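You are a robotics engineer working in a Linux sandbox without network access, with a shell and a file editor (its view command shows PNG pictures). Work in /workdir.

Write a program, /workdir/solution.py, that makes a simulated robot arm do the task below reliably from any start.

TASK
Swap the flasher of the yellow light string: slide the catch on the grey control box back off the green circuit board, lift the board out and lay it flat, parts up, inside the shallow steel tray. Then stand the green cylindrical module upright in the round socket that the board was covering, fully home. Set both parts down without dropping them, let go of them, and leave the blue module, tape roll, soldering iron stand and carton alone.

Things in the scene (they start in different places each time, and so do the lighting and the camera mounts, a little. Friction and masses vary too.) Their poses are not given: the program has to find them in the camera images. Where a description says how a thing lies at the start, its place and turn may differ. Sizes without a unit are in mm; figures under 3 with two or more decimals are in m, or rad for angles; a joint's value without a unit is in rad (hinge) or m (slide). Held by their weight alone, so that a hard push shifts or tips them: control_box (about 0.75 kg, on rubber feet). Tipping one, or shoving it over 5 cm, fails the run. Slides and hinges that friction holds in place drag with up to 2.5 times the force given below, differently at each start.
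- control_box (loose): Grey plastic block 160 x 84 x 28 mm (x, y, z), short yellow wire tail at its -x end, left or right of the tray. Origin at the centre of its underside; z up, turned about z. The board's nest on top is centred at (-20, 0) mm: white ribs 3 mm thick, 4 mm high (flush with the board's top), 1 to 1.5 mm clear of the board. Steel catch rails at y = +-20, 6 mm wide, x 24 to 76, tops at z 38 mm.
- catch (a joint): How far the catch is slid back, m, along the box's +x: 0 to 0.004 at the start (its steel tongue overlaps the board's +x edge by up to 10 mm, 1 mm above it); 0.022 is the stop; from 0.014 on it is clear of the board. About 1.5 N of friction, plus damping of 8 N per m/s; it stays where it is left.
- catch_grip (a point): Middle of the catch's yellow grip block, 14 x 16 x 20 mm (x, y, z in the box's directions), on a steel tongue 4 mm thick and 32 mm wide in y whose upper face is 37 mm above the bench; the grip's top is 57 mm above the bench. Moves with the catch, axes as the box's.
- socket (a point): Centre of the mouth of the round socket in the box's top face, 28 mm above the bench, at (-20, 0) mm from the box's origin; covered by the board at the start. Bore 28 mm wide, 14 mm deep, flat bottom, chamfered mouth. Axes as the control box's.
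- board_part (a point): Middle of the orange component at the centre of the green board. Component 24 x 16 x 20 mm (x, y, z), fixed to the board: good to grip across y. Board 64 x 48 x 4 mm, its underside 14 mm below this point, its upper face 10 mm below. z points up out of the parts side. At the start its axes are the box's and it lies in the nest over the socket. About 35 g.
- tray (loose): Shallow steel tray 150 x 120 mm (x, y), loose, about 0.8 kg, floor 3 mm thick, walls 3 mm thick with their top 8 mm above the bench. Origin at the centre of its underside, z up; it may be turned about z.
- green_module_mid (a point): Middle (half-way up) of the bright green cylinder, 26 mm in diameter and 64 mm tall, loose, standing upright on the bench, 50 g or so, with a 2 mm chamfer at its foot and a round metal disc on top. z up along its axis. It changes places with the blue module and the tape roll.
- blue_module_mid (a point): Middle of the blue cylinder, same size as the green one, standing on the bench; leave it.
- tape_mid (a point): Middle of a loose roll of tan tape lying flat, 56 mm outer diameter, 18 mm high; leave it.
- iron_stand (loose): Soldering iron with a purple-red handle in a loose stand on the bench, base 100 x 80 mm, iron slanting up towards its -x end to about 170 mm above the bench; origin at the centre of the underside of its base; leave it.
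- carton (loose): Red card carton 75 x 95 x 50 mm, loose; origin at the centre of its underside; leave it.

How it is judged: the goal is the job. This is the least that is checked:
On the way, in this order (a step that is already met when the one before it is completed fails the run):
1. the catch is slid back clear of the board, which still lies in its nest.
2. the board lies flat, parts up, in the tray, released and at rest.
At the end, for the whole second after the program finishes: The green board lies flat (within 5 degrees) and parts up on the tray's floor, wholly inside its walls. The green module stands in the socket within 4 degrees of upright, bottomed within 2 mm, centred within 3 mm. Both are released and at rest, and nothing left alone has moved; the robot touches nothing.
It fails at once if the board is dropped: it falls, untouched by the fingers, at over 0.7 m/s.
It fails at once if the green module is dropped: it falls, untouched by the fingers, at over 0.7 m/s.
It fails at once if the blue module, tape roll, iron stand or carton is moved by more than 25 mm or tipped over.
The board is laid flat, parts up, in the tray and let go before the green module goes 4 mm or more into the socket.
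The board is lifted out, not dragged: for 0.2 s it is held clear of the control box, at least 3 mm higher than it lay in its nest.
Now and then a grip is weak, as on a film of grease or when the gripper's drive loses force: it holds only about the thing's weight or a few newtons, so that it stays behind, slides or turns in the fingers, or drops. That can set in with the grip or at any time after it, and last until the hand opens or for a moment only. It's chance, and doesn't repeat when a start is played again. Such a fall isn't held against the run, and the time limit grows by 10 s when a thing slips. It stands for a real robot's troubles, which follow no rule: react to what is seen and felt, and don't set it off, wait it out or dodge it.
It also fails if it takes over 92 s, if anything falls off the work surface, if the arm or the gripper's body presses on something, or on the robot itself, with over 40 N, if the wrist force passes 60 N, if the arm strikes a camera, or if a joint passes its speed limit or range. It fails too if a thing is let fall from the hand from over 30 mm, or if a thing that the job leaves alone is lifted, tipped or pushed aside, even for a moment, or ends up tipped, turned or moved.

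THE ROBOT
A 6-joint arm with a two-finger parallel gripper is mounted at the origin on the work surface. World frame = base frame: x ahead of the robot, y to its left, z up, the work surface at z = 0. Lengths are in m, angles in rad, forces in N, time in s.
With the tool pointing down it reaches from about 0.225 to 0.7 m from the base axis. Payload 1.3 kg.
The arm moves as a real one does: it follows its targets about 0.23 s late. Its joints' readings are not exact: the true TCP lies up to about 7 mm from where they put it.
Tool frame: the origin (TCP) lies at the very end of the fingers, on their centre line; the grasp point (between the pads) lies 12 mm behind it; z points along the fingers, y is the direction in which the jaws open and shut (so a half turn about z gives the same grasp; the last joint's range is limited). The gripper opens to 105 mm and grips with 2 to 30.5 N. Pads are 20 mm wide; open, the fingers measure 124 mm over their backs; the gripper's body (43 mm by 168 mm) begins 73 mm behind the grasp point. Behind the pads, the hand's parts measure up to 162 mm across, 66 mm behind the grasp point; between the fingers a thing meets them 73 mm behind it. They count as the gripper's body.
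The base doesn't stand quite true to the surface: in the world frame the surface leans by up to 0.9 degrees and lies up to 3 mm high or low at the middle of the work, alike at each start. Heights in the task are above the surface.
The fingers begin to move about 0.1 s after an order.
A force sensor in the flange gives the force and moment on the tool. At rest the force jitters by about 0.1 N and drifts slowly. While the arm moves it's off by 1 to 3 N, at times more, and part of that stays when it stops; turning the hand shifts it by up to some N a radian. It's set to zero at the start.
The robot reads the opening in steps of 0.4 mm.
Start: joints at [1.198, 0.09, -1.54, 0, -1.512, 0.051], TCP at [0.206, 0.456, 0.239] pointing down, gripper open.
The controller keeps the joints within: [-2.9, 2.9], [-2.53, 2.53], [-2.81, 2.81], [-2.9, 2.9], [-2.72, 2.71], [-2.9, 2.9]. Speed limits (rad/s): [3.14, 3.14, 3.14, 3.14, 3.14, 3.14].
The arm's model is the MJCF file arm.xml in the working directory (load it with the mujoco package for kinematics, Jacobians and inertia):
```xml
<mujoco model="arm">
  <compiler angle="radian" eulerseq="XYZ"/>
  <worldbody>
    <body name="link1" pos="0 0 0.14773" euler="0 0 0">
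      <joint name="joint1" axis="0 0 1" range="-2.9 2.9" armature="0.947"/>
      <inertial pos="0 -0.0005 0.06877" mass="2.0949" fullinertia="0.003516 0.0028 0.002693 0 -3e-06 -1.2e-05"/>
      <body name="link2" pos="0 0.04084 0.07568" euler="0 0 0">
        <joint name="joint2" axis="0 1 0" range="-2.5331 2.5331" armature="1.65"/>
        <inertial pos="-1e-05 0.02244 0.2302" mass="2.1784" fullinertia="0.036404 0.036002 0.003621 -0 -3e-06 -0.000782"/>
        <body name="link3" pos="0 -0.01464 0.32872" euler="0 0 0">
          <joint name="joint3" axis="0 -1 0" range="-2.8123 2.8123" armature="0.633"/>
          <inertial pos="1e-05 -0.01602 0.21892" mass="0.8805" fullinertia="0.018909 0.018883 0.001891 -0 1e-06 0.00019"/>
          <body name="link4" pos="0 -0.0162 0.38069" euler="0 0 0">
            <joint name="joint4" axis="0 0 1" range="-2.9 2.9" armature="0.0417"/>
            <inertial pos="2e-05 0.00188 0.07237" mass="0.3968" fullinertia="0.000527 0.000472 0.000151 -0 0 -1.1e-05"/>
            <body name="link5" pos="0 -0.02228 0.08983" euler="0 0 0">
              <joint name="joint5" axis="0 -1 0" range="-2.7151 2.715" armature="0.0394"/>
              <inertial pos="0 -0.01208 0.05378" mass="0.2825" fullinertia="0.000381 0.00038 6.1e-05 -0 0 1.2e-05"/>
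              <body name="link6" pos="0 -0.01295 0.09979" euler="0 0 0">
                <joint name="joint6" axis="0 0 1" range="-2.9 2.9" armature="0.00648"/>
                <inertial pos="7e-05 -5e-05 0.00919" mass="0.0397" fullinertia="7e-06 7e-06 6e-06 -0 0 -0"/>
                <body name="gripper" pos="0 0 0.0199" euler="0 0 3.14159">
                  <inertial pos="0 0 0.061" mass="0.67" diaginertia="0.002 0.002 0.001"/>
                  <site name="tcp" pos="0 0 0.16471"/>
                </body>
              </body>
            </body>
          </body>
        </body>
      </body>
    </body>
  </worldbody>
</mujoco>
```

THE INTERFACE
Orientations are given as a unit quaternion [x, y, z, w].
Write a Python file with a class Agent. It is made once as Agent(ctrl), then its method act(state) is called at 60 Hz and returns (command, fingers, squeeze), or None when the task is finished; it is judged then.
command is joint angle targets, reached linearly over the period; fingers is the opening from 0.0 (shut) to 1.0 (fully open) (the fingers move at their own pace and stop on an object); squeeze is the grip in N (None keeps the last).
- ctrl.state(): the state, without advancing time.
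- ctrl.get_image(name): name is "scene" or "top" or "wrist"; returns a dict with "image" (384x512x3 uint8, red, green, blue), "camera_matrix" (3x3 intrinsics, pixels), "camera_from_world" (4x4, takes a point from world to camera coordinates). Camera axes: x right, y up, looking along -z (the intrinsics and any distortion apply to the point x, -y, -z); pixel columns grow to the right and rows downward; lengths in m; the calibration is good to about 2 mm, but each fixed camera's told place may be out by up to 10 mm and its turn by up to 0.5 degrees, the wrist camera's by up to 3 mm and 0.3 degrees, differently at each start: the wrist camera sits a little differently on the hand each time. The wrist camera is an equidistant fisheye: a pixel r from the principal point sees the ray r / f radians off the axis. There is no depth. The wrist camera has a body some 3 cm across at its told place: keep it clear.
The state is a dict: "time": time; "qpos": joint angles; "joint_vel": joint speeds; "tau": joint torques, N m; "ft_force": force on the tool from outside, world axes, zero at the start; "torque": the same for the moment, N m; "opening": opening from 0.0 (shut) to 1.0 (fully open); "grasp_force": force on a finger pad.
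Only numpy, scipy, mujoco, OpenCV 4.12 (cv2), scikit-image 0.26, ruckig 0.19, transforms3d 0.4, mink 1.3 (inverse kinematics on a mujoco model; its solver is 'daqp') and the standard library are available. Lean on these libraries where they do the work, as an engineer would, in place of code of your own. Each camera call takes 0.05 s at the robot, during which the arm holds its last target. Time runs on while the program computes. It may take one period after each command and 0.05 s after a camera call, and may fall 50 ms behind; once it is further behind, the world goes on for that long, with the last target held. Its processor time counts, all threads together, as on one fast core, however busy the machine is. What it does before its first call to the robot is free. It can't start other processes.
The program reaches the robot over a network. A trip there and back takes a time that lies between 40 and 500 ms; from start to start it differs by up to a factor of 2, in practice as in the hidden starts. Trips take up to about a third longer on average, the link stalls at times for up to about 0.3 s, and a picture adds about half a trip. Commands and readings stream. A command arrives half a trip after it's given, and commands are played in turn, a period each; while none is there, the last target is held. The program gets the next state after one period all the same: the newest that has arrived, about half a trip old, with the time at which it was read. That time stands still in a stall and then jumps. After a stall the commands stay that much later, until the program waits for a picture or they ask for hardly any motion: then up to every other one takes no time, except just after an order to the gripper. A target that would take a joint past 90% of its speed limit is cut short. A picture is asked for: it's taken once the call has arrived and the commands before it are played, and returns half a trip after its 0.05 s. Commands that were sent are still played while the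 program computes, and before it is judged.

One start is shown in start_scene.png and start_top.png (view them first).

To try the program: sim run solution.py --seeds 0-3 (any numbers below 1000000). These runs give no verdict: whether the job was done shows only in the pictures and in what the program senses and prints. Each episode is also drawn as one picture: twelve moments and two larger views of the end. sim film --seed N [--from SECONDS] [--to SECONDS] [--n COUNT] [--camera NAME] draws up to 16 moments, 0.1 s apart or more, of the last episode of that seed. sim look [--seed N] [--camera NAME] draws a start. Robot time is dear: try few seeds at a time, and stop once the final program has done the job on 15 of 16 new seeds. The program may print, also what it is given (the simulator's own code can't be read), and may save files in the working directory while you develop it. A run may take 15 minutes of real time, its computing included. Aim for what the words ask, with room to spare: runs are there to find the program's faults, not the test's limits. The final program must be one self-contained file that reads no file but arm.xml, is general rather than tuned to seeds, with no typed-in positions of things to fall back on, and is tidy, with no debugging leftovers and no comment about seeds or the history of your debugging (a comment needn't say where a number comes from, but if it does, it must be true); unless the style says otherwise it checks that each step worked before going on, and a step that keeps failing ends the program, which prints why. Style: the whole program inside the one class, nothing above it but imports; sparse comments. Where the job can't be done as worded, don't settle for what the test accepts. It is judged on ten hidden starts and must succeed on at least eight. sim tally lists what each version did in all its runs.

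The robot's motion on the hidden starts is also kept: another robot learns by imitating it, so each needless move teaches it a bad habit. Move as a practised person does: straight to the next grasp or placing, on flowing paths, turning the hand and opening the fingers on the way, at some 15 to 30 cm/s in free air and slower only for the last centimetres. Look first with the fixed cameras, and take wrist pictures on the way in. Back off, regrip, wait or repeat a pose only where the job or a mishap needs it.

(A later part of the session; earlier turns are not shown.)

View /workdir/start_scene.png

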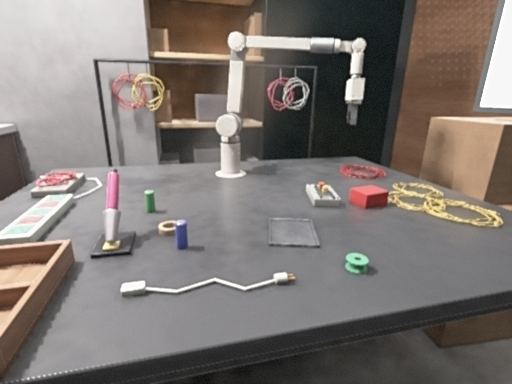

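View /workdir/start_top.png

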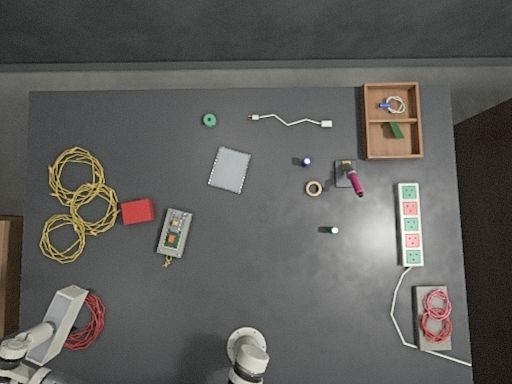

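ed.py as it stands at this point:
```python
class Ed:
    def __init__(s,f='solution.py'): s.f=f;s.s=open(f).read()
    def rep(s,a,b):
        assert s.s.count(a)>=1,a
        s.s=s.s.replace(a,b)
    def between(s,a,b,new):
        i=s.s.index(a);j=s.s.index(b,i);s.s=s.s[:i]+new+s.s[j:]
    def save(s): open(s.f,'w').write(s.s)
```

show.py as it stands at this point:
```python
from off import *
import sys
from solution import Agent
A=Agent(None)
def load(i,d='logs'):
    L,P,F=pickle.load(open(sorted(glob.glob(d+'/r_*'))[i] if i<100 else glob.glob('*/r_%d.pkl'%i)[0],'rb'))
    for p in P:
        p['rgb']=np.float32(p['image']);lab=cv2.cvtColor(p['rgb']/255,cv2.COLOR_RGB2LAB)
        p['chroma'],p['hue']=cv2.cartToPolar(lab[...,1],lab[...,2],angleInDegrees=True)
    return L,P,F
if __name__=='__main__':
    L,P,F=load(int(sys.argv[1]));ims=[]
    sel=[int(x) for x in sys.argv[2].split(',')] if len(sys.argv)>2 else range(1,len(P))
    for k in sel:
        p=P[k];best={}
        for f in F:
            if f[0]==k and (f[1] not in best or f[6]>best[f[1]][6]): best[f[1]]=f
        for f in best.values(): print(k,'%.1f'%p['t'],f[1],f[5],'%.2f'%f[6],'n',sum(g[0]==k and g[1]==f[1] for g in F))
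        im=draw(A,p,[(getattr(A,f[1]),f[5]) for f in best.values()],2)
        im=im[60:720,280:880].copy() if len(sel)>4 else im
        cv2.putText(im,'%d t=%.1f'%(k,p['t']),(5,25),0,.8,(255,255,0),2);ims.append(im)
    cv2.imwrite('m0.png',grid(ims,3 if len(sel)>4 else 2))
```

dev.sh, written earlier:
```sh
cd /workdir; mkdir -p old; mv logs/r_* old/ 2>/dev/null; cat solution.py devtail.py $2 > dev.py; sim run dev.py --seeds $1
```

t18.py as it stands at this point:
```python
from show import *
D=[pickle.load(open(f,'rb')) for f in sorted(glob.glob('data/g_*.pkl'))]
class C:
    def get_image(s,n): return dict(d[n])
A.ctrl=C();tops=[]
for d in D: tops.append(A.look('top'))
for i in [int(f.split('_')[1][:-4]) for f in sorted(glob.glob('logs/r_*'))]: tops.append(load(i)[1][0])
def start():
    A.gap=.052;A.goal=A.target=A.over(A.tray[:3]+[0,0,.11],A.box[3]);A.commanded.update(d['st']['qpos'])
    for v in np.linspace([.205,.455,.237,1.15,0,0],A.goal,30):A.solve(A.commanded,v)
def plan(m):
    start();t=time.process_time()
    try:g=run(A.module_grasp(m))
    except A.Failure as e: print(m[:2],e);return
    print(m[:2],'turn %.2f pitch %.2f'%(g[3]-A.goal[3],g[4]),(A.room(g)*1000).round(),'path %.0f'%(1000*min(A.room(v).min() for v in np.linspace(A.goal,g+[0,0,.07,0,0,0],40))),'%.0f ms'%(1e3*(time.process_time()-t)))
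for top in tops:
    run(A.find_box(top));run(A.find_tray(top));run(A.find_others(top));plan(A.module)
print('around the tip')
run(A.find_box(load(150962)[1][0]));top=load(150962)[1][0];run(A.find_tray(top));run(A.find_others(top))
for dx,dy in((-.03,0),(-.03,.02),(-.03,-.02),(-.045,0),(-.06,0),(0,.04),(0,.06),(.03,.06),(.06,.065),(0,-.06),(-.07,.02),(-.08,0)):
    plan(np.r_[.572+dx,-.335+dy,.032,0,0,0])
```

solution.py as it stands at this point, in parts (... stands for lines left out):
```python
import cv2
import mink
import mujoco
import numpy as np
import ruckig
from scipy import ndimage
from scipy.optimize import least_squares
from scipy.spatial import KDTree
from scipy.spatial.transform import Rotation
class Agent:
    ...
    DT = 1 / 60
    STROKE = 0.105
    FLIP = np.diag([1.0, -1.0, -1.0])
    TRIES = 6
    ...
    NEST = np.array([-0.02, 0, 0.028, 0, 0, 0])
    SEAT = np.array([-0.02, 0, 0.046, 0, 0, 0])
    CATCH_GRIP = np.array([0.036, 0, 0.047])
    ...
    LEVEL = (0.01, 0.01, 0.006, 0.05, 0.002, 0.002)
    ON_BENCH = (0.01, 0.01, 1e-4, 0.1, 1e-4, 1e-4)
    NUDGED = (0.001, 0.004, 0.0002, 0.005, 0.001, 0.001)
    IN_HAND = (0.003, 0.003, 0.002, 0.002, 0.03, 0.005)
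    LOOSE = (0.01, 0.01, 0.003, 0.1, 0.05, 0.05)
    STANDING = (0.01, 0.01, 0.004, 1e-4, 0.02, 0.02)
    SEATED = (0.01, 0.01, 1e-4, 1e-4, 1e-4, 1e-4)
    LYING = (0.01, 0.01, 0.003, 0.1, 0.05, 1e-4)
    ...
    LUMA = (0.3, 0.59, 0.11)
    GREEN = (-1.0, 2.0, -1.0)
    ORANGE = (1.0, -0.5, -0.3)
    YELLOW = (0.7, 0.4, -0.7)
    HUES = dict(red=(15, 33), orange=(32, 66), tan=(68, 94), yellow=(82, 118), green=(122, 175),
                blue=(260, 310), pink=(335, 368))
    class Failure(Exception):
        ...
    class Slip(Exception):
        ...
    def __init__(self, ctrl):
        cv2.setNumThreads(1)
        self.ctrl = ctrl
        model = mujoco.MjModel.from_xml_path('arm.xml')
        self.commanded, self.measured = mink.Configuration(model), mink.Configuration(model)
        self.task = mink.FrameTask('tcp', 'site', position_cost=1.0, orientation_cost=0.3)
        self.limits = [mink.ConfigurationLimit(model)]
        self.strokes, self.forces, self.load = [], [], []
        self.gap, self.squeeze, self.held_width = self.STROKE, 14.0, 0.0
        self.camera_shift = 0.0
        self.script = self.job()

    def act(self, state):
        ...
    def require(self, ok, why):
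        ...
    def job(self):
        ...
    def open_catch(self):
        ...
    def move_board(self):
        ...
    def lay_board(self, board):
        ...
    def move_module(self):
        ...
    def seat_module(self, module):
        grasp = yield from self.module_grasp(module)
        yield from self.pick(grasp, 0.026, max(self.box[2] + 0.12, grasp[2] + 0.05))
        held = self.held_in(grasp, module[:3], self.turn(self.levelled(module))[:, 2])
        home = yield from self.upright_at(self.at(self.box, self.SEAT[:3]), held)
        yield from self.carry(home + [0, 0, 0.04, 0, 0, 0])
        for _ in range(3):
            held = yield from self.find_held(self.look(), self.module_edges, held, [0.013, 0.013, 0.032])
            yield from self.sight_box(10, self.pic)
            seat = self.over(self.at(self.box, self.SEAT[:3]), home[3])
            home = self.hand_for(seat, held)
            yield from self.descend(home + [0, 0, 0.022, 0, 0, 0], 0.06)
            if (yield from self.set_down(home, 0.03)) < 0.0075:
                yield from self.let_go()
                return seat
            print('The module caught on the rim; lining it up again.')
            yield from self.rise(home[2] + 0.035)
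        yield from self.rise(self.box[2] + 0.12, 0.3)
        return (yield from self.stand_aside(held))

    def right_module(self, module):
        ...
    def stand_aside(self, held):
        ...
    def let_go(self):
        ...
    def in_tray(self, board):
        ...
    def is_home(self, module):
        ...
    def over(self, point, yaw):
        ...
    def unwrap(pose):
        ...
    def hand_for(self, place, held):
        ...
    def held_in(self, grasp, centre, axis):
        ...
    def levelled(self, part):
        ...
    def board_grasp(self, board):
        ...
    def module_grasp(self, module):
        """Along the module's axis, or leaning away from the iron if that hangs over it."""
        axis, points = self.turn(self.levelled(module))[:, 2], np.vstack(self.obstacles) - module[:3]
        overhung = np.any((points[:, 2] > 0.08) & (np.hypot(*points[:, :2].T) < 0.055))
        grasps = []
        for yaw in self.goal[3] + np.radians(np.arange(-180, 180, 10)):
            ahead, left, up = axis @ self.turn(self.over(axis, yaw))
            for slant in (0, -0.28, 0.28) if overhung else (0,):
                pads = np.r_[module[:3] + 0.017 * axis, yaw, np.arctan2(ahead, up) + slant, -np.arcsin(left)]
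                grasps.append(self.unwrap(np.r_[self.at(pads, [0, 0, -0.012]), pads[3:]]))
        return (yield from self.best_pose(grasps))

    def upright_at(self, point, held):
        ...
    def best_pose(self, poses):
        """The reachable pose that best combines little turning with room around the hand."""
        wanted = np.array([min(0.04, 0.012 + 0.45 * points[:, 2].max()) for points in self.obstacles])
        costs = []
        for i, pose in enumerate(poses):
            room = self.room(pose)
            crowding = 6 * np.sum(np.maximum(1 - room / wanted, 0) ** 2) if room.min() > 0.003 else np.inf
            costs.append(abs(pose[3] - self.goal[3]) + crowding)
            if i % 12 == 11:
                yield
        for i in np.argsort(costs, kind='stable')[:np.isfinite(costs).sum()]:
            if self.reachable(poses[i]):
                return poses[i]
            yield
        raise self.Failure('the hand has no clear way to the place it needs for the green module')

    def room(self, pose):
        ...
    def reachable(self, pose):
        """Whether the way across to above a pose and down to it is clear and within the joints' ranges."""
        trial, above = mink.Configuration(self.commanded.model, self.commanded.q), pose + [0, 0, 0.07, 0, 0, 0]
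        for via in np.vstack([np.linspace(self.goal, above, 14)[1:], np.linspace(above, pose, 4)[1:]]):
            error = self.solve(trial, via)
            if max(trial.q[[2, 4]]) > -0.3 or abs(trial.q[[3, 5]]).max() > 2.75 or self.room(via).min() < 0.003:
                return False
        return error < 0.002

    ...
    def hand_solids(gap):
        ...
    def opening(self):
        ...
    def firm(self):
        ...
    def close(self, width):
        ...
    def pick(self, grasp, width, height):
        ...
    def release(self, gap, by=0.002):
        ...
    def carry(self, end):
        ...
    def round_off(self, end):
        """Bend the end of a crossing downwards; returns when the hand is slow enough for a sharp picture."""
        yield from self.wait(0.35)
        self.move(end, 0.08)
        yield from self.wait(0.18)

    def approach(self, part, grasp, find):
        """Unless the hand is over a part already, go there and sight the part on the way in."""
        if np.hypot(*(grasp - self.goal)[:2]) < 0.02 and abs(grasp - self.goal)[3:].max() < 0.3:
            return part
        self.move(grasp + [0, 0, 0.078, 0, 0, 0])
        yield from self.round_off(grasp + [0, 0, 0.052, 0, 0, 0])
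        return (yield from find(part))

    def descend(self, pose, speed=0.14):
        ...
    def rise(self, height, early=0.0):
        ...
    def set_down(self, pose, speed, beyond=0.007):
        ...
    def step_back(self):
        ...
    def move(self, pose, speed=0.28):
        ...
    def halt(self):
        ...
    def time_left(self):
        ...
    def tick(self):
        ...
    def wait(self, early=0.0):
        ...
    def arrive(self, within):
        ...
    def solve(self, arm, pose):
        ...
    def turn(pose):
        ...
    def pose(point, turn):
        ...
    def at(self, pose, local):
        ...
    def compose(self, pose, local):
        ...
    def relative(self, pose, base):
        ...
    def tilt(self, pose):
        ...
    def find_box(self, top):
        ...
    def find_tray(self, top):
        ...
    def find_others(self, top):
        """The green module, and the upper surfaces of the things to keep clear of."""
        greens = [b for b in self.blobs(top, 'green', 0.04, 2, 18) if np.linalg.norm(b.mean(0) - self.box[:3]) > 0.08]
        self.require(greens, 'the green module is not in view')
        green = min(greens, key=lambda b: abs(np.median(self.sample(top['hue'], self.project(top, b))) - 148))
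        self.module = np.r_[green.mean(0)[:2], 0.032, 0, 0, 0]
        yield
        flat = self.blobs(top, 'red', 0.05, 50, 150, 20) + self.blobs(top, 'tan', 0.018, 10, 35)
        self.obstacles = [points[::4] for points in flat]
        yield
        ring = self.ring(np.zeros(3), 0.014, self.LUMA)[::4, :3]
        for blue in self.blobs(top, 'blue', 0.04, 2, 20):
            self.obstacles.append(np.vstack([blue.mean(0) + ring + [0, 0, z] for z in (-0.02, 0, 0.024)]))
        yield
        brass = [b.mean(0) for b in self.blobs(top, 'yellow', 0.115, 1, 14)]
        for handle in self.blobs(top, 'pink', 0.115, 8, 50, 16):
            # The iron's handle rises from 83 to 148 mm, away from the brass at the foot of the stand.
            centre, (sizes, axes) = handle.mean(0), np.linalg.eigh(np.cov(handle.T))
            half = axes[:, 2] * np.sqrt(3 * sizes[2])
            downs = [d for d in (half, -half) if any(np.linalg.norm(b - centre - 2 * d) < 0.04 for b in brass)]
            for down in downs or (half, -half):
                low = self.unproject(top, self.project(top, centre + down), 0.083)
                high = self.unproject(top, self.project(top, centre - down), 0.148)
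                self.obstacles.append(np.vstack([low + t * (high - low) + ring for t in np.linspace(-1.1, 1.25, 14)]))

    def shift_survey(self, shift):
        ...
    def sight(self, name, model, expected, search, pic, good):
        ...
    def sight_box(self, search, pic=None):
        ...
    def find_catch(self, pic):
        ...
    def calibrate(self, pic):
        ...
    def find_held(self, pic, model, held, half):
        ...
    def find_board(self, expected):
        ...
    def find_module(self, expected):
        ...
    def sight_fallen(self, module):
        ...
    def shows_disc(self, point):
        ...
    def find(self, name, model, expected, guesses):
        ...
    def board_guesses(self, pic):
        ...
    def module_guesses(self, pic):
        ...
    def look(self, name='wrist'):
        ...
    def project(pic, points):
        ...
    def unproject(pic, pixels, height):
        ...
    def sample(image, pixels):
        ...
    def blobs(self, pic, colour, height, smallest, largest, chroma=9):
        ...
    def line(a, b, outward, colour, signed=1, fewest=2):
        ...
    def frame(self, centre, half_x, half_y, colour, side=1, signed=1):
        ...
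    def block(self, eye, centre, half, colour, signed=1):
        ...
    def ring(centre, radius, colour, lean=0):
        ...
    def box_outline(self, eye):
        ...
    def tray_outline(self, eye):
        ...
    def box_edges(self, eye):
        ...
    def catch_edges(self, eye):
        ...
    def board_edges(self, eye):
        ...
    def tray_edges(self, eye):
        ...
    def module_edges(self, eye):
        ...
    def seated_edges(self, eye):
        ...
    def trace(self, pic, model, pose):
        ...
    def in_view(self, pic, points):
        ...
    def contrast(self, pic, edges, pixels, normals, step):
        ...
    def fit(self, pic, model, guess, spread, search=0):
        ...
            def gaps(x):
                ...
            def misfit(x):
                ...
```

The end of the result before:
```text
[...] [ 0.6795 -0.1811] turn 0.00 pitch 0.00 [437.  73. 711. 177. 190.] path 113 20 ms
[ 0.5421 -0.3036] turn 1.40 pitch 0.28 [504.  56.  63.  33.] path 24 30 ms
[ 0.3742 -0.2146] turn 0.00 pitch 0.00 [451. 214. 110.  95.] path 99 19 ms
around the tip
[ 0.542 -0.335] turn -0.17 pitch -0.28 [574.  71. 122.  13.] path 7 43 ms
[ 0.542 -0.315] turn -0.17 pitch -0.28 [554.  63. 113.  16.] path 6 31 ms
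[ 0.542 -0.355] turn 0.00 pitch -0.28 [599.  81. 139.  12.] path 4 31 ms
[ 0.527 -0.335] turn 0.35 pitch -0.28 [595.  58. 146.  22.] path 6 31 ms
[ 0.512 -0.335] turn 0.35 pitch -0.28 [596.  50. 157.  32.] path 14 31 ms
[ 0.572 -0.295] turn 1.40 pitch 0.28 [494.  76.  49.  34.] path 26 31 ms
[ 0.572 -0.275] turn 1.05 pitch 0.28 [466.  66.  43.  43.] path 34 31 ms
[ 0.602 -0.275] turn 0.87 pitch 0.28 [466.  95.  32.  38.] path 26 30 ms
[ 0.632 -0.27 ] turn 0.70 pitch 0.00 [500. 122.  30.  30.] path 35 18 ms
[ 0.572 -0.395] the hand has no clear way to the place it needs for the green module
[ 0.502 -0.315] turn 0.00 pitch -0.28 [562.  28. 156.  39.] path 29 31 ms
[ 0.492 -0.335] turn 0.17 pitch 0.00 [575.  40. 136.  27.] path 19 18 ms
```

```bash
cd /workdir && cat > p11.py <<'E'
from ed import Ed
e=Ed()
e.rep('''        self.camera_shift = 0.0
''','''        self.camera_shift, self.hover = 0.0, 0.078
''')
e.rep('''        """Along the module's axis, or leaning away from the iron if that hangs over it."""''','''        """Along the module's axis. If the iron hangs over it, the hand comes from higher up and may lean away."""''')
e.rep('''< 0.055))
        grasps = []
''','''< 0.06))
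        self.hover, grasps = 0.16 if overhung else 0.078, []
''')
e.rep("self.move(grasp + [0, 0, 0.078, 0, 0, 0])","self.move(grasp + [0, 0, self.hover, 0, 0, 0])")
e.rep("            room = self.room(pose)\n","            room = np.minimum(self.room(pose), self.room(pose + [0, 0, 0.75 * self.hover, 0, 0, 0]))\n")
e.rep("pose + [0, 0, 0.07, 0, 0, 0]\n        for via","pose + [0, 0, self.hover, 0, 0, 0]\n        for via")
e.rep("max(self.box[2] + 0.12, grasp[2] + 0.05))","max(self.box[2] + 0.042, grasp[2] - 0.028) + self.hover)")
e.save()
E
python p11.py; sed -i 's/g+\[0,0,.07,0,0,0\],40))/g+[0,0,A.hover,0,0,0],40)),"down %.0f"%(1000*min(A.room(v).min() for v in np.linspace(g,g+[0,0,A.hover,0,0,0],40)))/; s/path %.0f.%(1000\*min(A.room(v).min() for v in np.linspace(A.goal,\(.*\),40)),"down/path %.0f'"'"'%(1000*min(A.room(v).min() for v in np.linspace(A.goal,\1,40))),"down/; s/,40))))/,40)))/' t18.py; grep -n path t18.py; python t18.py | tail -22
```

```text
15:    print(m[:2],'turn %.2f pitch %.2f'%(g[3]-A.goal[3],g[4]),(A.room(g)*1000).round(),'path %.0f'%(1000*min(A.room(v).min() for v in np.linspace(A.goal,g+[0,0,A.hover,0,0,0],40))),"down %.0f"%(1000*min(A.room(v).min() for v in np.linspace(g,g+[0,0,A.hover,0,0,0],40))),'%.0f ms'%(1e3*(time.process_time()-t)))
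[ 0.3882 -0.2089] turn 0.00 pitch 0.00 [447. 197.  76. 102.] path 69 down 76 30 ms
[ 0.554 -0.231] turn -0.35 pitch 0.00 [457.  54.  33.  68.] path 61 down 33 30 ms
[ 0.5447 -0.107 ] turn 0.00 pitch 0.00 [344.  97.  59. 183.] path 82 down 59 29 ms
[ 0.6342 -0.2911] turn 0.87 pitch 0.00 [527. 105.  41.  34.] path 50 down 34 29 ms
[ 0.459  -0.2903] turn 0.00 pitch 0.00 [561. 105. 800.  40.  54.] path 50 down 40 31 ms
[ 0.5476 -0.217 ] turn 0.00 pitch 0.00 [461.  35.  39.  95.] path 62 down 35 28 ms
[ 0.6795 -0.1811] turn 0.00 pitch 0.00 [437.  73. 711. 177. 190.] path 120 down 73 31 ms
[ 0.5421 -0.3036] turn 1.75 pitch 0.28 [526.  67.  75.  36.] path 42 down 21 52 ms
[ 0.3742 -0.2146] turn 0.00 pitch 0.00 [451. 214. 110.  95.] path 101 down 95 29 ms
around the tip
[ 0.542 -0.335] turn -0.35 pitch -0.28 [571.  75. 117.  12.] path 19 down 11 51 ms
[ 0.542 -0.315] turn -0.87 pitch -0.28 [540.  84.  94.  12.] path 29 down 12 51 ms
[ 0.542 -0.355] turn 0.17 pitch -0.28 [607.  81. 145.  13.] path 13 down 13 51 ms
[ 0.527 -0.335] turn 0.00 pitch -0.28 [581.  57. 141.  15.] path 22 down 12 49 ms
[ 0.512 -0.335] turn 0.00 pitch -0.28 [581.  48. 155.  21.] path 27 down 21 50 ms
[ 0.572 -0.295] turn 1.22 pitch 0.28 [489.  74.  50.  30.] path 41 down 16 50 ms
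[ 0.572 -0.275] turn 1.05 pitch 0.28 [466.  66.  43.  43.] path 53 down 31 51 ms
[ 0.602 -0.275] turn 0.87 pitch 0.28 [466.  95.  32.  38.] path 55 down 26 50 ms
[ 0.632 -0.27 ] turn 0.52 pitch 0.28 [482. 122.  30.  32.] path 72 down 24 51 ms
[ 0.572 -0.395] turn -1.92 pitch 0.28 [695. 137. 147.  40.] path 14 down 28 50 ms
[ 0.502 -0.315] turn -0.17 pitch -0.28 [557.  30. 151.  31.] path 40 down 30 50 ms
[ 0.492 -0.335] turn 0.17 pitch 0.00 [575.  40. 136.  27.] path 23 down 27 29 ms
```

```bash
cd /workdir && cat > p12.py <<'E'
from ed import Ed
e=Ed()
e.rep("            room = np.minimum(self.room(pose), self.room(pose + [0, 0, 0.75 * self.hover, 0, 0, 0]))\n","            room = np.min([self.room(pose + [0, 0, part * self.hover, 0, 0, 0]) for part in (0, 0.4, 0.75)], 0)\n")
e.rep("i % 12 == 11","i % 9 == 8")
e.rep("        self.move(end, 0.08)\n","        self.move(end, max(0.08, 1.5 * (self.goal[2] - end[2])))\n")
e.save()
E
python p12.py; python t18.py | cut -c1-120; bash dev.sh 35
```

```text
[ 0.585  -0.2875] turn 0.52 pitch 0.00 [560.  84.  95.  40.] path 51 down 40 35 ms
[ 0.529  -0.2658] turn -0.70 pitch 0.00 [ 30. 709.  36.  39.] path 50 down 30 26 ms
[ 0.6064 -0.3205] turn 0.00 pitch 0.00 [548. 720. 130.  62.  64.] path 48 down 62 34 ms
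[ 0.3786 -0.2382] turn -0.00 pitch 0.00 [491.  83. 173. 172.] path 94 down 83 35 ms
[ 0.5355 -0.23  ] turn 0.00 pitch 0.00 [509.  42.  58.  68.] path 76 down 42 35 ms
[ 0.5214 -0.2374] turn 0.00 pitch 0.00 [471. 617. 714.  24. 101.  45.] path 58 down 24 37 ms
[ 0.4739 -0.226 ] turn 0.00 pitch 0.00 [487. 166. 695.  41.  79.] path 61 down 41 38 ms
[ 0.4363 -0.2679] turn 0.00 pitch 0.00 [496. 182. 100.  46.] path 58 down 46 34 ms
[ 0.6092 -0.2465] turn 0.00 pitch 0.00 [457.  55. 170.  38.] path 74 down 38 34 ms
[ 0.5118 -0.1492] turn 0.00 pitch 0.00 [374. 521.  40. 114. 152.] path 103 down 40 35 ms
[ 0.6221 -0.2163] turn 0.00 pitch 0.00 [426. 634. 838. 114.  33. 133.] path 53 down 33 40 ms
[ 0.5414 -0.3392] turn -0.35 pitch 0.00 [569.  80.  61.  35.] path 50 down 35 35 ms
[ 0.4873 -0.1936] turn 0.00 pitch 0.00 [444. 620.  35. 760. 105.  84.] path 92 down 35 39 ms
[ 0.552  -0.2786] turn 0.17 pitch 0.00 [534.  85. 102.  37.] path 56 down 37 33 ms
[ 0.5383 -0.2026] turn -0.87 pitch 0.00 [454.  28. 726.  36.  99.] path 62 down 28 36 ms
[ 0.6231 -0.3318] turn 0.00 pitch 0.00 [571.  81. 166.  33.] path 86 down 33 35 ms
[ 0.5228 -0.1614] turn 0.00 pitch 0.00 [409.  95. 731.  29. 103.] path 59 down 29 39 ms
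[ 0.3779 -0.2638] turn 0.00 pitch 0.00 [540. 705. 668.  83. 762. 148. 108.] path 85 down 83 38 ms
[ 0.5373 -0.2124] turn 0.00 pitch 0.00 [363.  65. 797.  96.  90.] path 106 down 65 38 ms
[ 0.4231 -0.2343] turn 0.00 pitch 0.00 [507. 174. 670. 104.  59.] path 69 down 59 35 ms
[ 0.6387 -0.3099] turn 0.52 pitch 0.00 [496. 175. 930.  92.  34.] path 53 down 34 35 ms
[ 0.6729 -0.2481] turn 0.00 pitch 0.00 [497. 200. 130.  48.] path 89 down 48 36 ms
[ 0.5898 -0.1811] turn 0.00 pitch 0.00 [428. 142.  34. 115.] path 58 down 34 37 ms
[ 0.526  -0.2705] turn -1.22 pitch 0.00 [590. 739. 802.  79.  37.  43.] path 50 down 37 40 ms
[ 0.6754 -0.1001] turn 0.00 pitch 0.00 [ 96. 665. 211. 183.] path 135 down 96 26 ms
[ 0.4646 -0.1953] turn 0.00 pitch 0.00 [402. 735.  53. 102.  83.] path 90 down 53 38 ms
[ 0.4923 -0.2825] turn 0.00 pitch 0.00 [538.  22. 819. 730. 106.  65.] path 88 down 22 39 ms
[ 0.3882 -0.2089] turn 0.00 pitch 0.00 [447. 197.  76. 102.] path 69 down 76 34 ms
[ 0.554 -0.231] turn -0.35 pitch 0.00 [457.  54.  33.  68.] path 61 down 33 37 ms
[ 0.5447 -0.107 ] turn 0.00 pitch 0.00 [344.  97.  59. 183.] path 82 down 59 36 ms
[ 0.6342 -0.2911] turn 0.87 pitch 0.00 [527. 105.  41.  34.] path 50 down 34 34 ms
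[ 0.459  -0.2903] turn 0.00 pitch 0.00 [561. 105. 800.  40.  54.] path 50 down 40 37 ms
[ 0.5476 -0.217 ] turn 0.00 pitch 0.00 [461.  35.  39.  95.] path 62 down 35 33 ms
[ 0.6795 -0.1811] turn 0.00 pitch 0.00 [437.  73. 711. 177. 190.] path 120 down 73 38 ms
[ 0.5421 -0.3036] turn 1.75 pitch 0.28 [526.  67.  75.  36.] path 42 down 21 66 ms
[ 0.3742 -0.2146] turn 0.00 pitch 0.00 [451. 214. 110.  95.] path 101 down 95 35 ms
around the tip
[ 0.542 -0.335] turn -0.35 pitch -0.28 [571.  75. 117.  12.] path 19 down 11 68 ms
[ 0.542 -0.315] turn -0.87 pitch -0.28 [540.  84.  94.  12.] path 29 down 12 67 ms
[ 0.542 -0.355] turn 0.17 pitch -0.28 [607.  81. 145.  13.] path 13 down 13 66 ms
[ 0.527 -0.335] turn 0.00 pitch -0.28 [581.  57. 141.  15.] path 22 down 12 66 ms
[ 0.512 -0.335] turn 0.00 pitch -0.28 [581.  48. 155.  21.] path 27 down 21 66 ms
[ 0.572 -0.295] turn 1.22 pitch 0.28 [489.  74.  50.  30.] path 41 down 16 66 ms
[ 0.572 -0.275] turn 1.05 pitch 0.28 [466.  66.  43.  43.] path 53 down 31 66 ms
[ 0.602 -0.275] turn 1.05 pitch 0.28 [466.  94.  28.  46.] path 51 down 28 65 ms
[ 0.632 -0.27 ] turn 0.70 pitch 0.00 [500. 122.  30.  30.] path 71 down 30 66 ms
[ 0.572 -0.395] turn -1.92 pitch 0.28 [695. 137. 147.  40.] path 14 down 28 66 ms
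[ 0.502 -0.315] turn -0.17 pitch -0.28 [557.  30. 151.  31.] path 40 down 30 65 ms
[ 0.492 -0.335] turn 0.17 pitch 0.00 [575.  40. 136.  27.] path 23 down 27 34 ms
seed 35: ran (22.42 s, 0.06 s of it while the program computed)
  peaks (forces smoothed over 0.04 s; joint_speed as a share of its limit): {'wrist_N': 8.16, 'joint_speed': 0.51}
  printed:
    3.0 control box [ 0.6036  0.1338 -0.0056  0.4134] [0.85, 0.67, 0.85]
    3.0 catch 0.0 box share 0.85 shift 0.0000
    5.0 catch 18.5 box share 0.82 shift 0.0000
    8.2 held [-0.0018 -0.0005 -0.0119  0.      0.      0.    ] share 0.84
    8.3 tray [ 0.5035 -0.1018 -0.0095  0.2679] [0.77, 0.97, 0.76]
    9.7 set_down short -0.5 mm
    18.2 held [ 0.005  -0.0003 -0.0069  0.     -0.28    0.    ] share 0.99
    18.3 control box [ 0.6059  0.1318 -0.0064  0.4161] [0.89, 0.87, 0.88]
    19.9 set_down short 0.1 mm
    21.0 control box [ 0.6061  0.1318 -0.0064  0.4145] [0.83, 0.83, 0.82]
    home True [ 0.5909  0.1209  0.0369  2.1615  0.0552 -0.0011] [ 0.0004  0.0004 -0.     -0.4145 -0.0012  0.0016] 0.91
    Done: the board lies in the tray and the green module is home.
    log 466476
seed 35 drawn, picture: /workdir/pics/film_68_35.png
1 run
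```

```bash
cd /workdir && sim tally | tail -2; sim film --seed 35 --from 11 --to 21 --n 16; python show.py 466476 5,6,7
```

```text
version 13, dev.py: 1 runs, on seeds 35; peak wrist force 8 N, highest fall 0 mm, largest shift of a thing to be left alone 0 mm
The program as it stands hasn't run.
picture: /workdir/pics/part_2_35.png
5 13.1 module_edges [ 0.5433 -0.3036  0.0213  0.      0.0016 -0.004 ] 0.99 n 1
6 18.0 module_edges [0.5874 0.1249 0.1149 2.1605 0.0007 0.0004] 0.99 n 1
6 18.0 box_edges [ 0.6059  0.1318 -0.0064  0.4161  0.001  -0.0013] 0.89 n 3
7 20.8 module_edges [ 0.5909  0.1209  0.0369  2.1615  0.0552 -0.0011] 0.88 n 1
7 20.8 box_edges [ 0.6061  0.1318 -0.0064  0.4145  0.0018 -0.001 ] 0.83 n 3
7 20.8 seated_edges [ 0.5881  0.1244  0.0396  0.     -0.     -0.    ] 0.91 n 1
```

View /workdir/pics/part_2_35.png

View /workdir/m0.png

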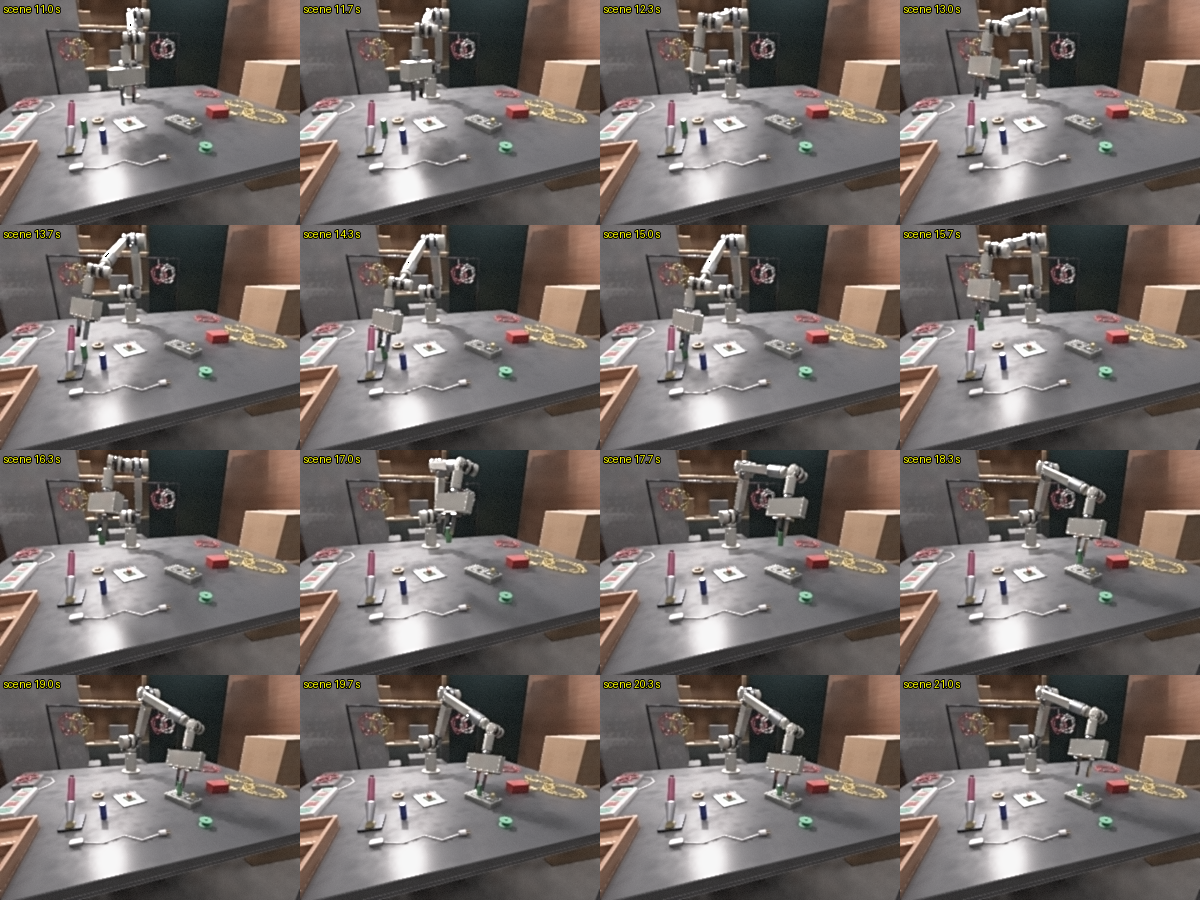

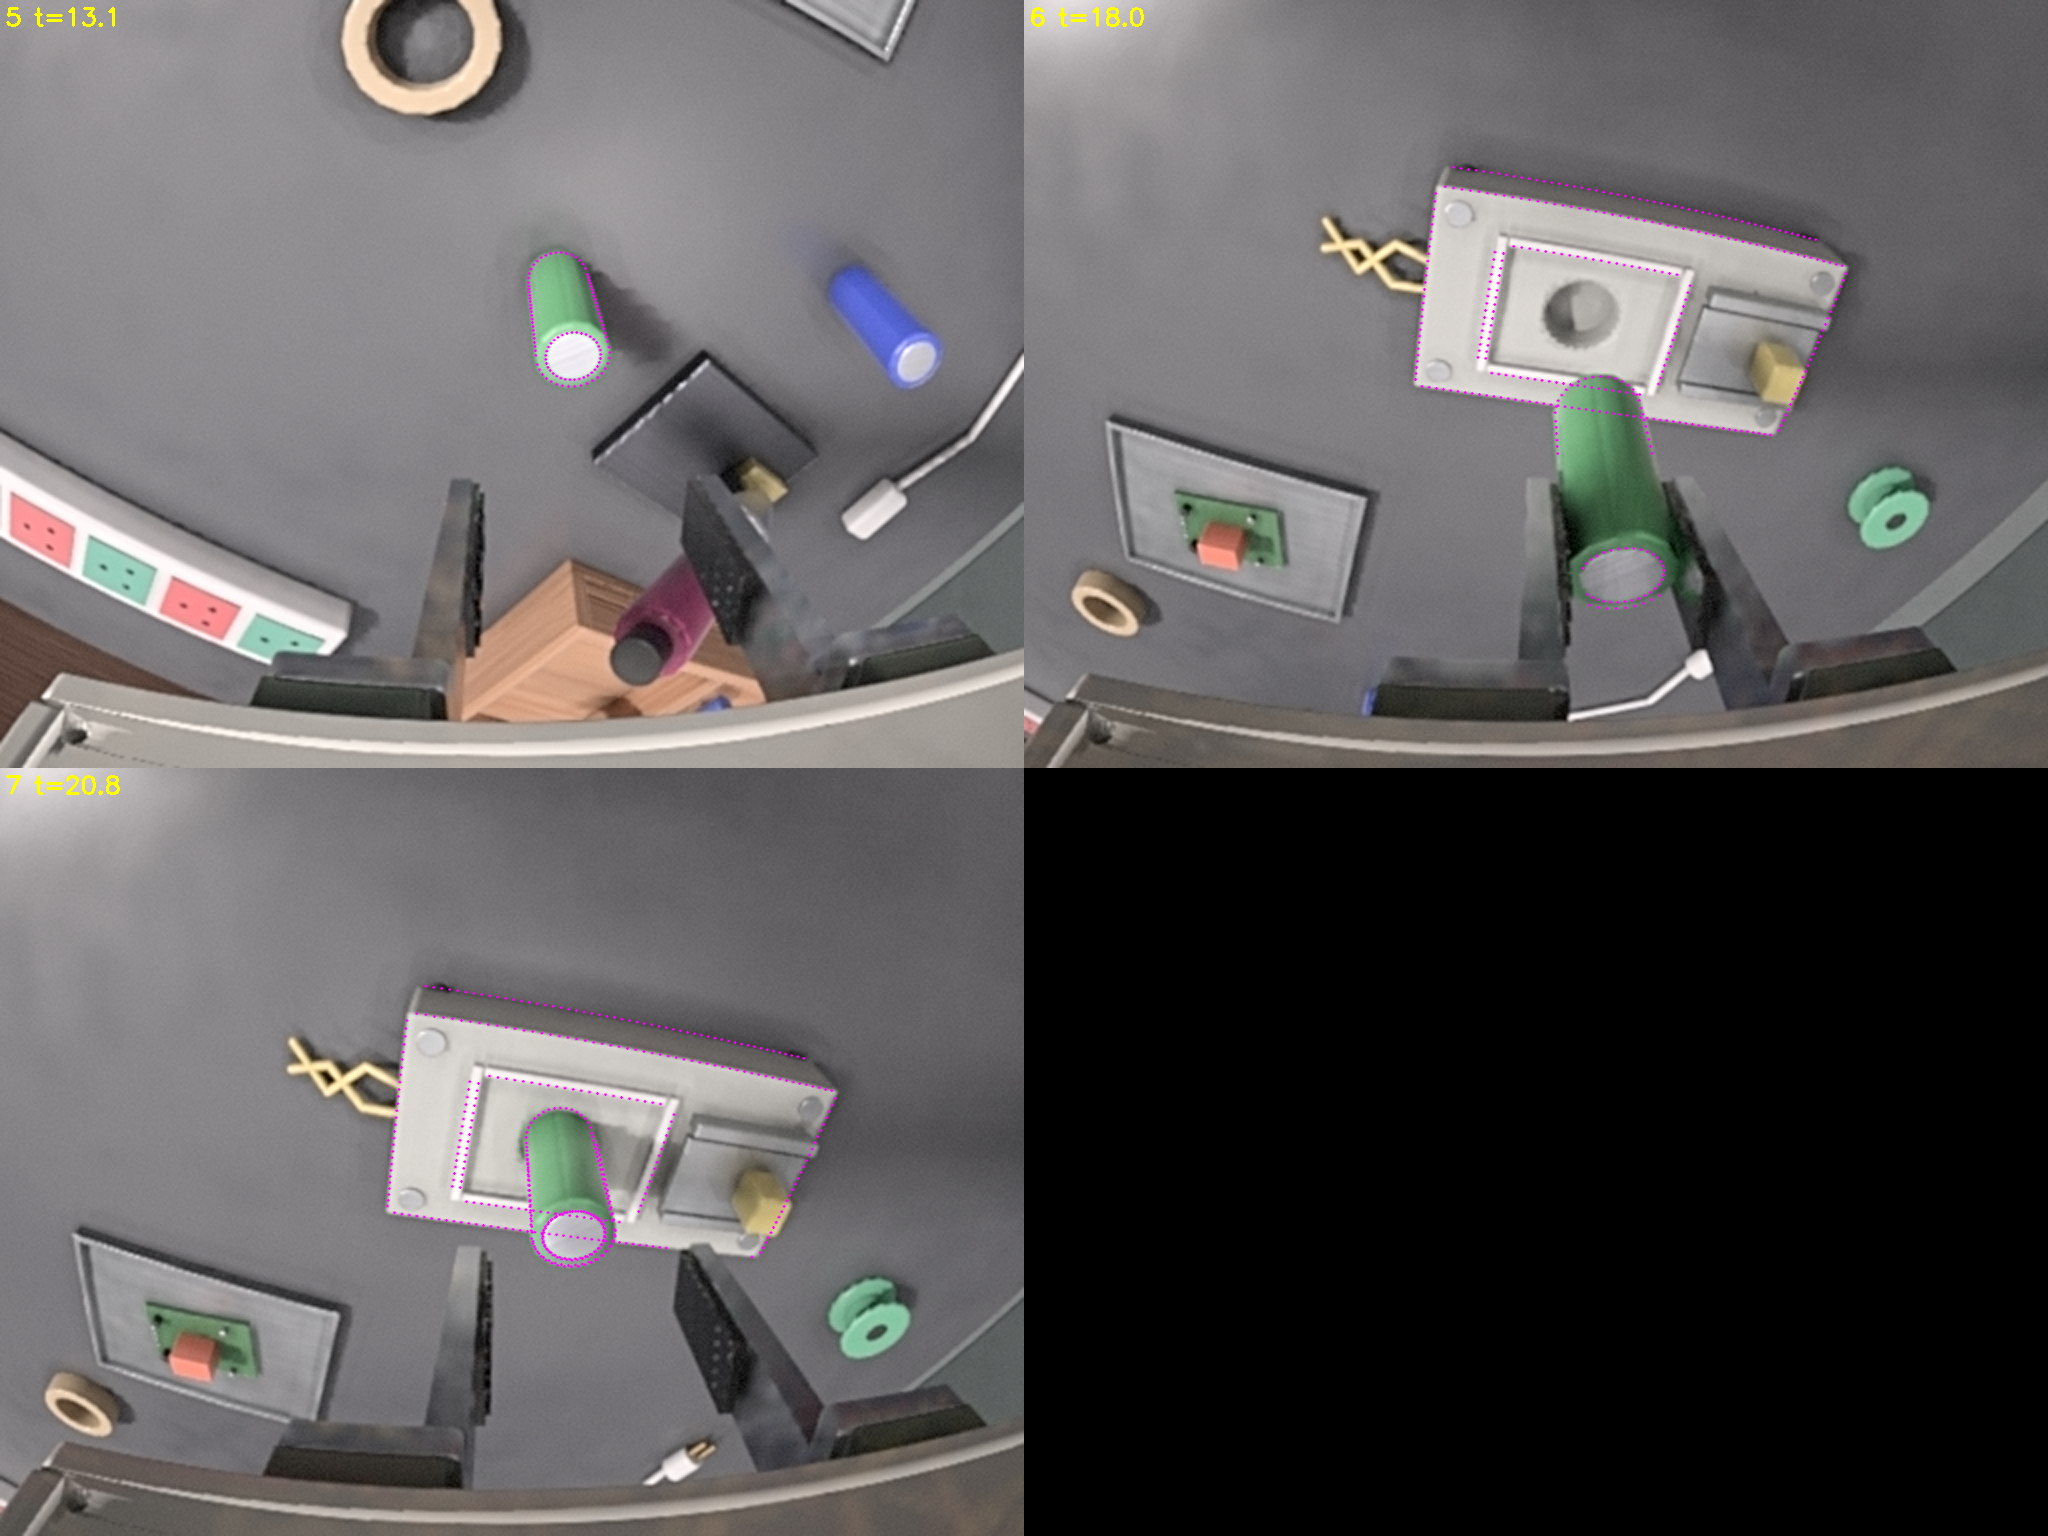

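```bash
cd /workdir && sed -i "s/# The iron's handle rises from 83 to 148 mm,/# The iron's handle rises from about 83 to 148 mm,/" solution.py && awk 'length>120{print FILENAME": "FNR}' solution.py; python -m pyflakes solution.py 2>&1 | head; grep -n '#' solution.py; sed -n 165,212p solution.py; sed -n 276,345p solution.py; md5sum solution.py; sim run solution.py --seeds 100-103
```

```text
24:    # In the box's frame: the board's underside, the seated module's middle, the TCP on the shut catch.
29:    # How far a fit may stray from its guess, for each element of the pose.
39:    # RGB weights that bring out an edge, and Lab hue ranges in degrees.
89:    # ---- The job
258:        # Fitted upright at the seated height, a module that leans or stands proud shows up off centre.
266:    # ---- Choosing the hand's pose
349:    # ---- Handling
456:    # ---- Motion: straight jerk-limited strokes, which add up where they overlap
497:    # ---- Poses
519:    # ---- Finding things with the top camera
574:            # The iron's handle rises from about 83 to 148 mm, away from the brass at the foot of the stand.
588:    # ---- Finding things with the wrist camera
709:    # ---- Pictures
759:    # ---- Edge models. A row: point, tangent, outward direction, colour weights, 1 if stronger inside.
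840:    # ---- Fitting a model to a picture
        return place

    def move_module(self):
        box_top = [[x, y, 0.03] for x in np.linspace(-0.08, 0.08, 9) for y in np.linspace(-0.04, 0.04, 5)]
        self.obstacles = [points + [0, 0, self.tray[2]] for points in self.obstacles] + [self.at(self.box, box_top)]
        module = self.module + [0, 0, self.tray[2], 0, 0, 0]
        for attempt in range(self.TRIES):
            try:
                if self.tilt(module) > 0.6:
                    module = yield from self.right_module(module)
                else:
                    self.gap = 0.052
                    expected, grasp = module, (yield from self.module_grasp(module))
                    module = yield from self.approach(module, grasp, self.find_module)
                    if not attempt:
                        self.shift_survey(np.r_[module[:2] - expected[:2], 0])
                    if self.tilt(module) <= 0.6:
                        module = yield from self.seat_module(module)
            except self.Slip:
                print('The module is not in the hand; looking for it.')
                yield from self.step_back()
            module = yield from self.find_module(module)
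            if (yield from self.is_home(module)):
                return
        raise self.Failure('the green module could not be seated')

    def seat_module(self, module):
        grasp = yield from self.module_grasp(module)
        yield from self.pick(grasp, 0.026, max(self.box[2] + 0.042, grasp[2] - 0.028) + self.hover)
        held = self.held_in(grasp, module[:3], self.turn(self.levelled(module))[:, 2])
        home = yield from self.upright_at(self.at(self.box, self.SEAT[:3]), held)
        yield from self.carry(home + [0, 0, 0.04, 0, 0, 0])
        for _ in range(3):
            held = yield from self.find_held(self.look(), self.module_edges, held, [0.013, 0.013, 0.032])
            yield from self.sight_box(10, self.pic)
            seat = self.over(self.at(self.box, self.SEAT[:3]), home[3])
            home = self.hand_for(seat, held)
            yield from self.descend(home + [0, 0, 0.022, 0, 0, 0], 0.06)
            if (yield from self.set_down(home, 0.03)) < 0.0075:
                yield from self.let_go()
                return seat
            print('The module caught on the rim; lining it up again.')
            yield from self.rise(home[2] + 0.035)
        yield from self.rise(self.box[2] + 0.12, 0.3)
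        return (yield from self.stand_aside(held))

    def right_module(self, module):
        """Take a fallen module slantwise and stand it up, the hand then slanting the other way."""

    def hand_for(self, place, held):
        return self.unwrap(self.compose(place, self.relative(np.zeros(6), held)))

    def held_in(self, grasp, centre, axis):
        ahead, _, up = axis @ self.turn(grasp)
        return np.r_[(centre - grasp[:3]) @ self.turn(grasp), 0, np.arctan2(ahead, up), 0]

    def levelled(self, part):
        return part if self.tilt(part) > 0.12 else part * [1, 1, 1, 1, 0, 0]

    def board_grasp(self, board):
        grasps = [self.unwrap(self.compose(self.levelled(board), [0, 0, 0.01, turn, 0, 0])) for turn in (0, np.pi)]
        return min(grasps, key=lambda g: abs(g[3] - self.goal[3]))

    def module_grasp(self, module):
        """Along the module's axis. If the iron hangs over it, the hand comes from higher up and may lean away."""
        axis, points = self.turn(self.levelled(module))[:, 2], np.vstack(self.obstacles) - module[:3]
        overhung = np.any((points[:, 2] > 0.08) & (np.hypot(*points[:, :2].T) < 0.06))
        self.hover, grasps = 0.16 if overhung else 0.078, []
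        for yaw in self.goal[3] + np.radians(np.arange(-180, 180, 10)):
            ahead, left, up = axis @ self.turn(self.over(axis, yaw))
            for slant in (0, -0.28, 0.28) if overhung else (0,):
                pads = np.r_[module[:3] + 0.017 * axis, yaw, np.arctan2(ahead, up) + slant, -np.arcsin(left)]
                grasps.append(self.unwrap(np.r_[self.at(pads, [0, 0, -0.012]), pads[3:]]))
        return (yield from self.best_pose(grasps))

    def upright_at(self, point, held):
        return (yield from self.best_pose([self.hand_for(self.over(point, self.goal[3] + turn), held)
                                           for turn in np.radians(np.arange(-180, 180, 15))]))

    def best_pose(self, poses):
        """The reachable pose that best combines little turning with room around the hand."""
        wanted = np.array([min(0.04, 0.012 + 0.45 * points[:, 2].max()) for points in self.obstacles])
        costs = []
        for i, pose in enumerate(poses):
            room = np.min([self.room(pose + [0, 0, part * self.hover, 0, 0, 0]) for part in (0, 0.4, 0.75)], 0)
            crowding = 6 * np.sum(np.maximum(1 - room / wanted, 0) ** 2) if room.min() > 0.003 else np.inf
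            costs.append(abs(pose[3] - self.goal[3]) + crowding)
            if i % 9 == 8:
                yield
        for i in np.argsort(costs, kind='stable')[:np.isfinite(costs).sum()]:
            if self.reachable(poses[i]):
                return poses[i]
            yield
        raise self.Failure('the hand has no clear way to the place it needs for the green module')

    def room(self, pose):
        """The hand's distance from each obstacle."""
        centres, halves = np.array(self.hand_solids(self.gap)).transpose(1, 0, 2)
        local = (np.vstack(self.obstacles) - pose[:3]) @ self.turn(pose)
        distances = np.linalg.norm(np.maximum(abs(local[:, None] - centres) - halves, 0), axis=2).min(1)
        return np.minimum.reduceat(distances, np.cumsum([0] + [len(points) for points in self.obstacles[:-1]]))

    def reachable(self, pose):
        """Whether the way across to above a pose and down to it is clear and within the joints' ranges."""
        trial, above = mink.Configuration(self.commanded.model, self.commanded.q), pose + [0, 0, self.hover, 0, 0, 0]
        for via in np.vstack([np.linspace(self.goal, above, 14)[1:], np.linspace(above, pose, 4)[1:]]):
            error = self.solve(trial, via)
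            if max(trial.q[[2, 4]]) > -0.3 or abs(trial.q[[3, 5]]).max() > 2.75 or self.room(via).min() < 0.003:
                return False
        return error < 0.002

    @staticmethod
    def hand_solids(gap):
        """Wrist, body, camera, fingers and their carriers as boxes: centre and half size."""
        solids = [([0, 0, 0.25], [0.04, 0.04, 0.08]), ([0, 0, 0.13], [0.022, 0.084, 0.045]),
                  ([0.079, 0.021, 0.145], [0.018, 0.018, 0.018])]
        for side in (-1, 1):
            solids.append(([0, side * (gap / 2 + 0.005), 0.04], [0.011, 0.005, 0.04]))
a79c461f6bec3ecf8953a9450e571325  solution.py
seed 100: ran (21.03 s, 0.07 s of it while the program computed)
  peaks (forces smoothed over 0.04 s; joint_speed as a share of its limit): {'wrist_N': 7.92, 'joint_speed': 0.26}
  printed:
    Done: the board lies in the tray and the green module is home.
seed 101: ran (20.78 s, 0.06 s of it while the program computed)
  peaks (forces smoothed over 0.04 s; joint_speed as a share of its limit): {'wrist_N': 10.07, 'joint_speed': 0.34}
  printed:
    Done: the board lies in the tray and the green module is home.
seed 102: ran (20.13 s, 0.07 s of it while the program computed)
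  peaks (forces smoothed over 0.04 s; joint_speed as a share of its limit): {'wrist_N': 8.61, 'joint_speed': 0.21}
  printed:
    Done: the board lies in the tray and the green module is home.
seed 103: ran (22.28 s, 0.07 s of it while the program computed)
  peaks (forces smoothed over 0.04 s; joint_speed as a share of its limit): {'wrist_N': 8.21, 'joint_speed': 0.37}
  printed:
    Done: the board lies in the tray and the green module is home.
seed 100 drawn, picture: /workdir/pics/film_72_100.png
seed 101 drawn, picture: /workdir/pics/film_72_101.png
seed 102 drawn, picture: /workdir/pics/film_72_102.png
seed 103 drawn, picture: /workdir/pics/film_72_103.png
4 run
```

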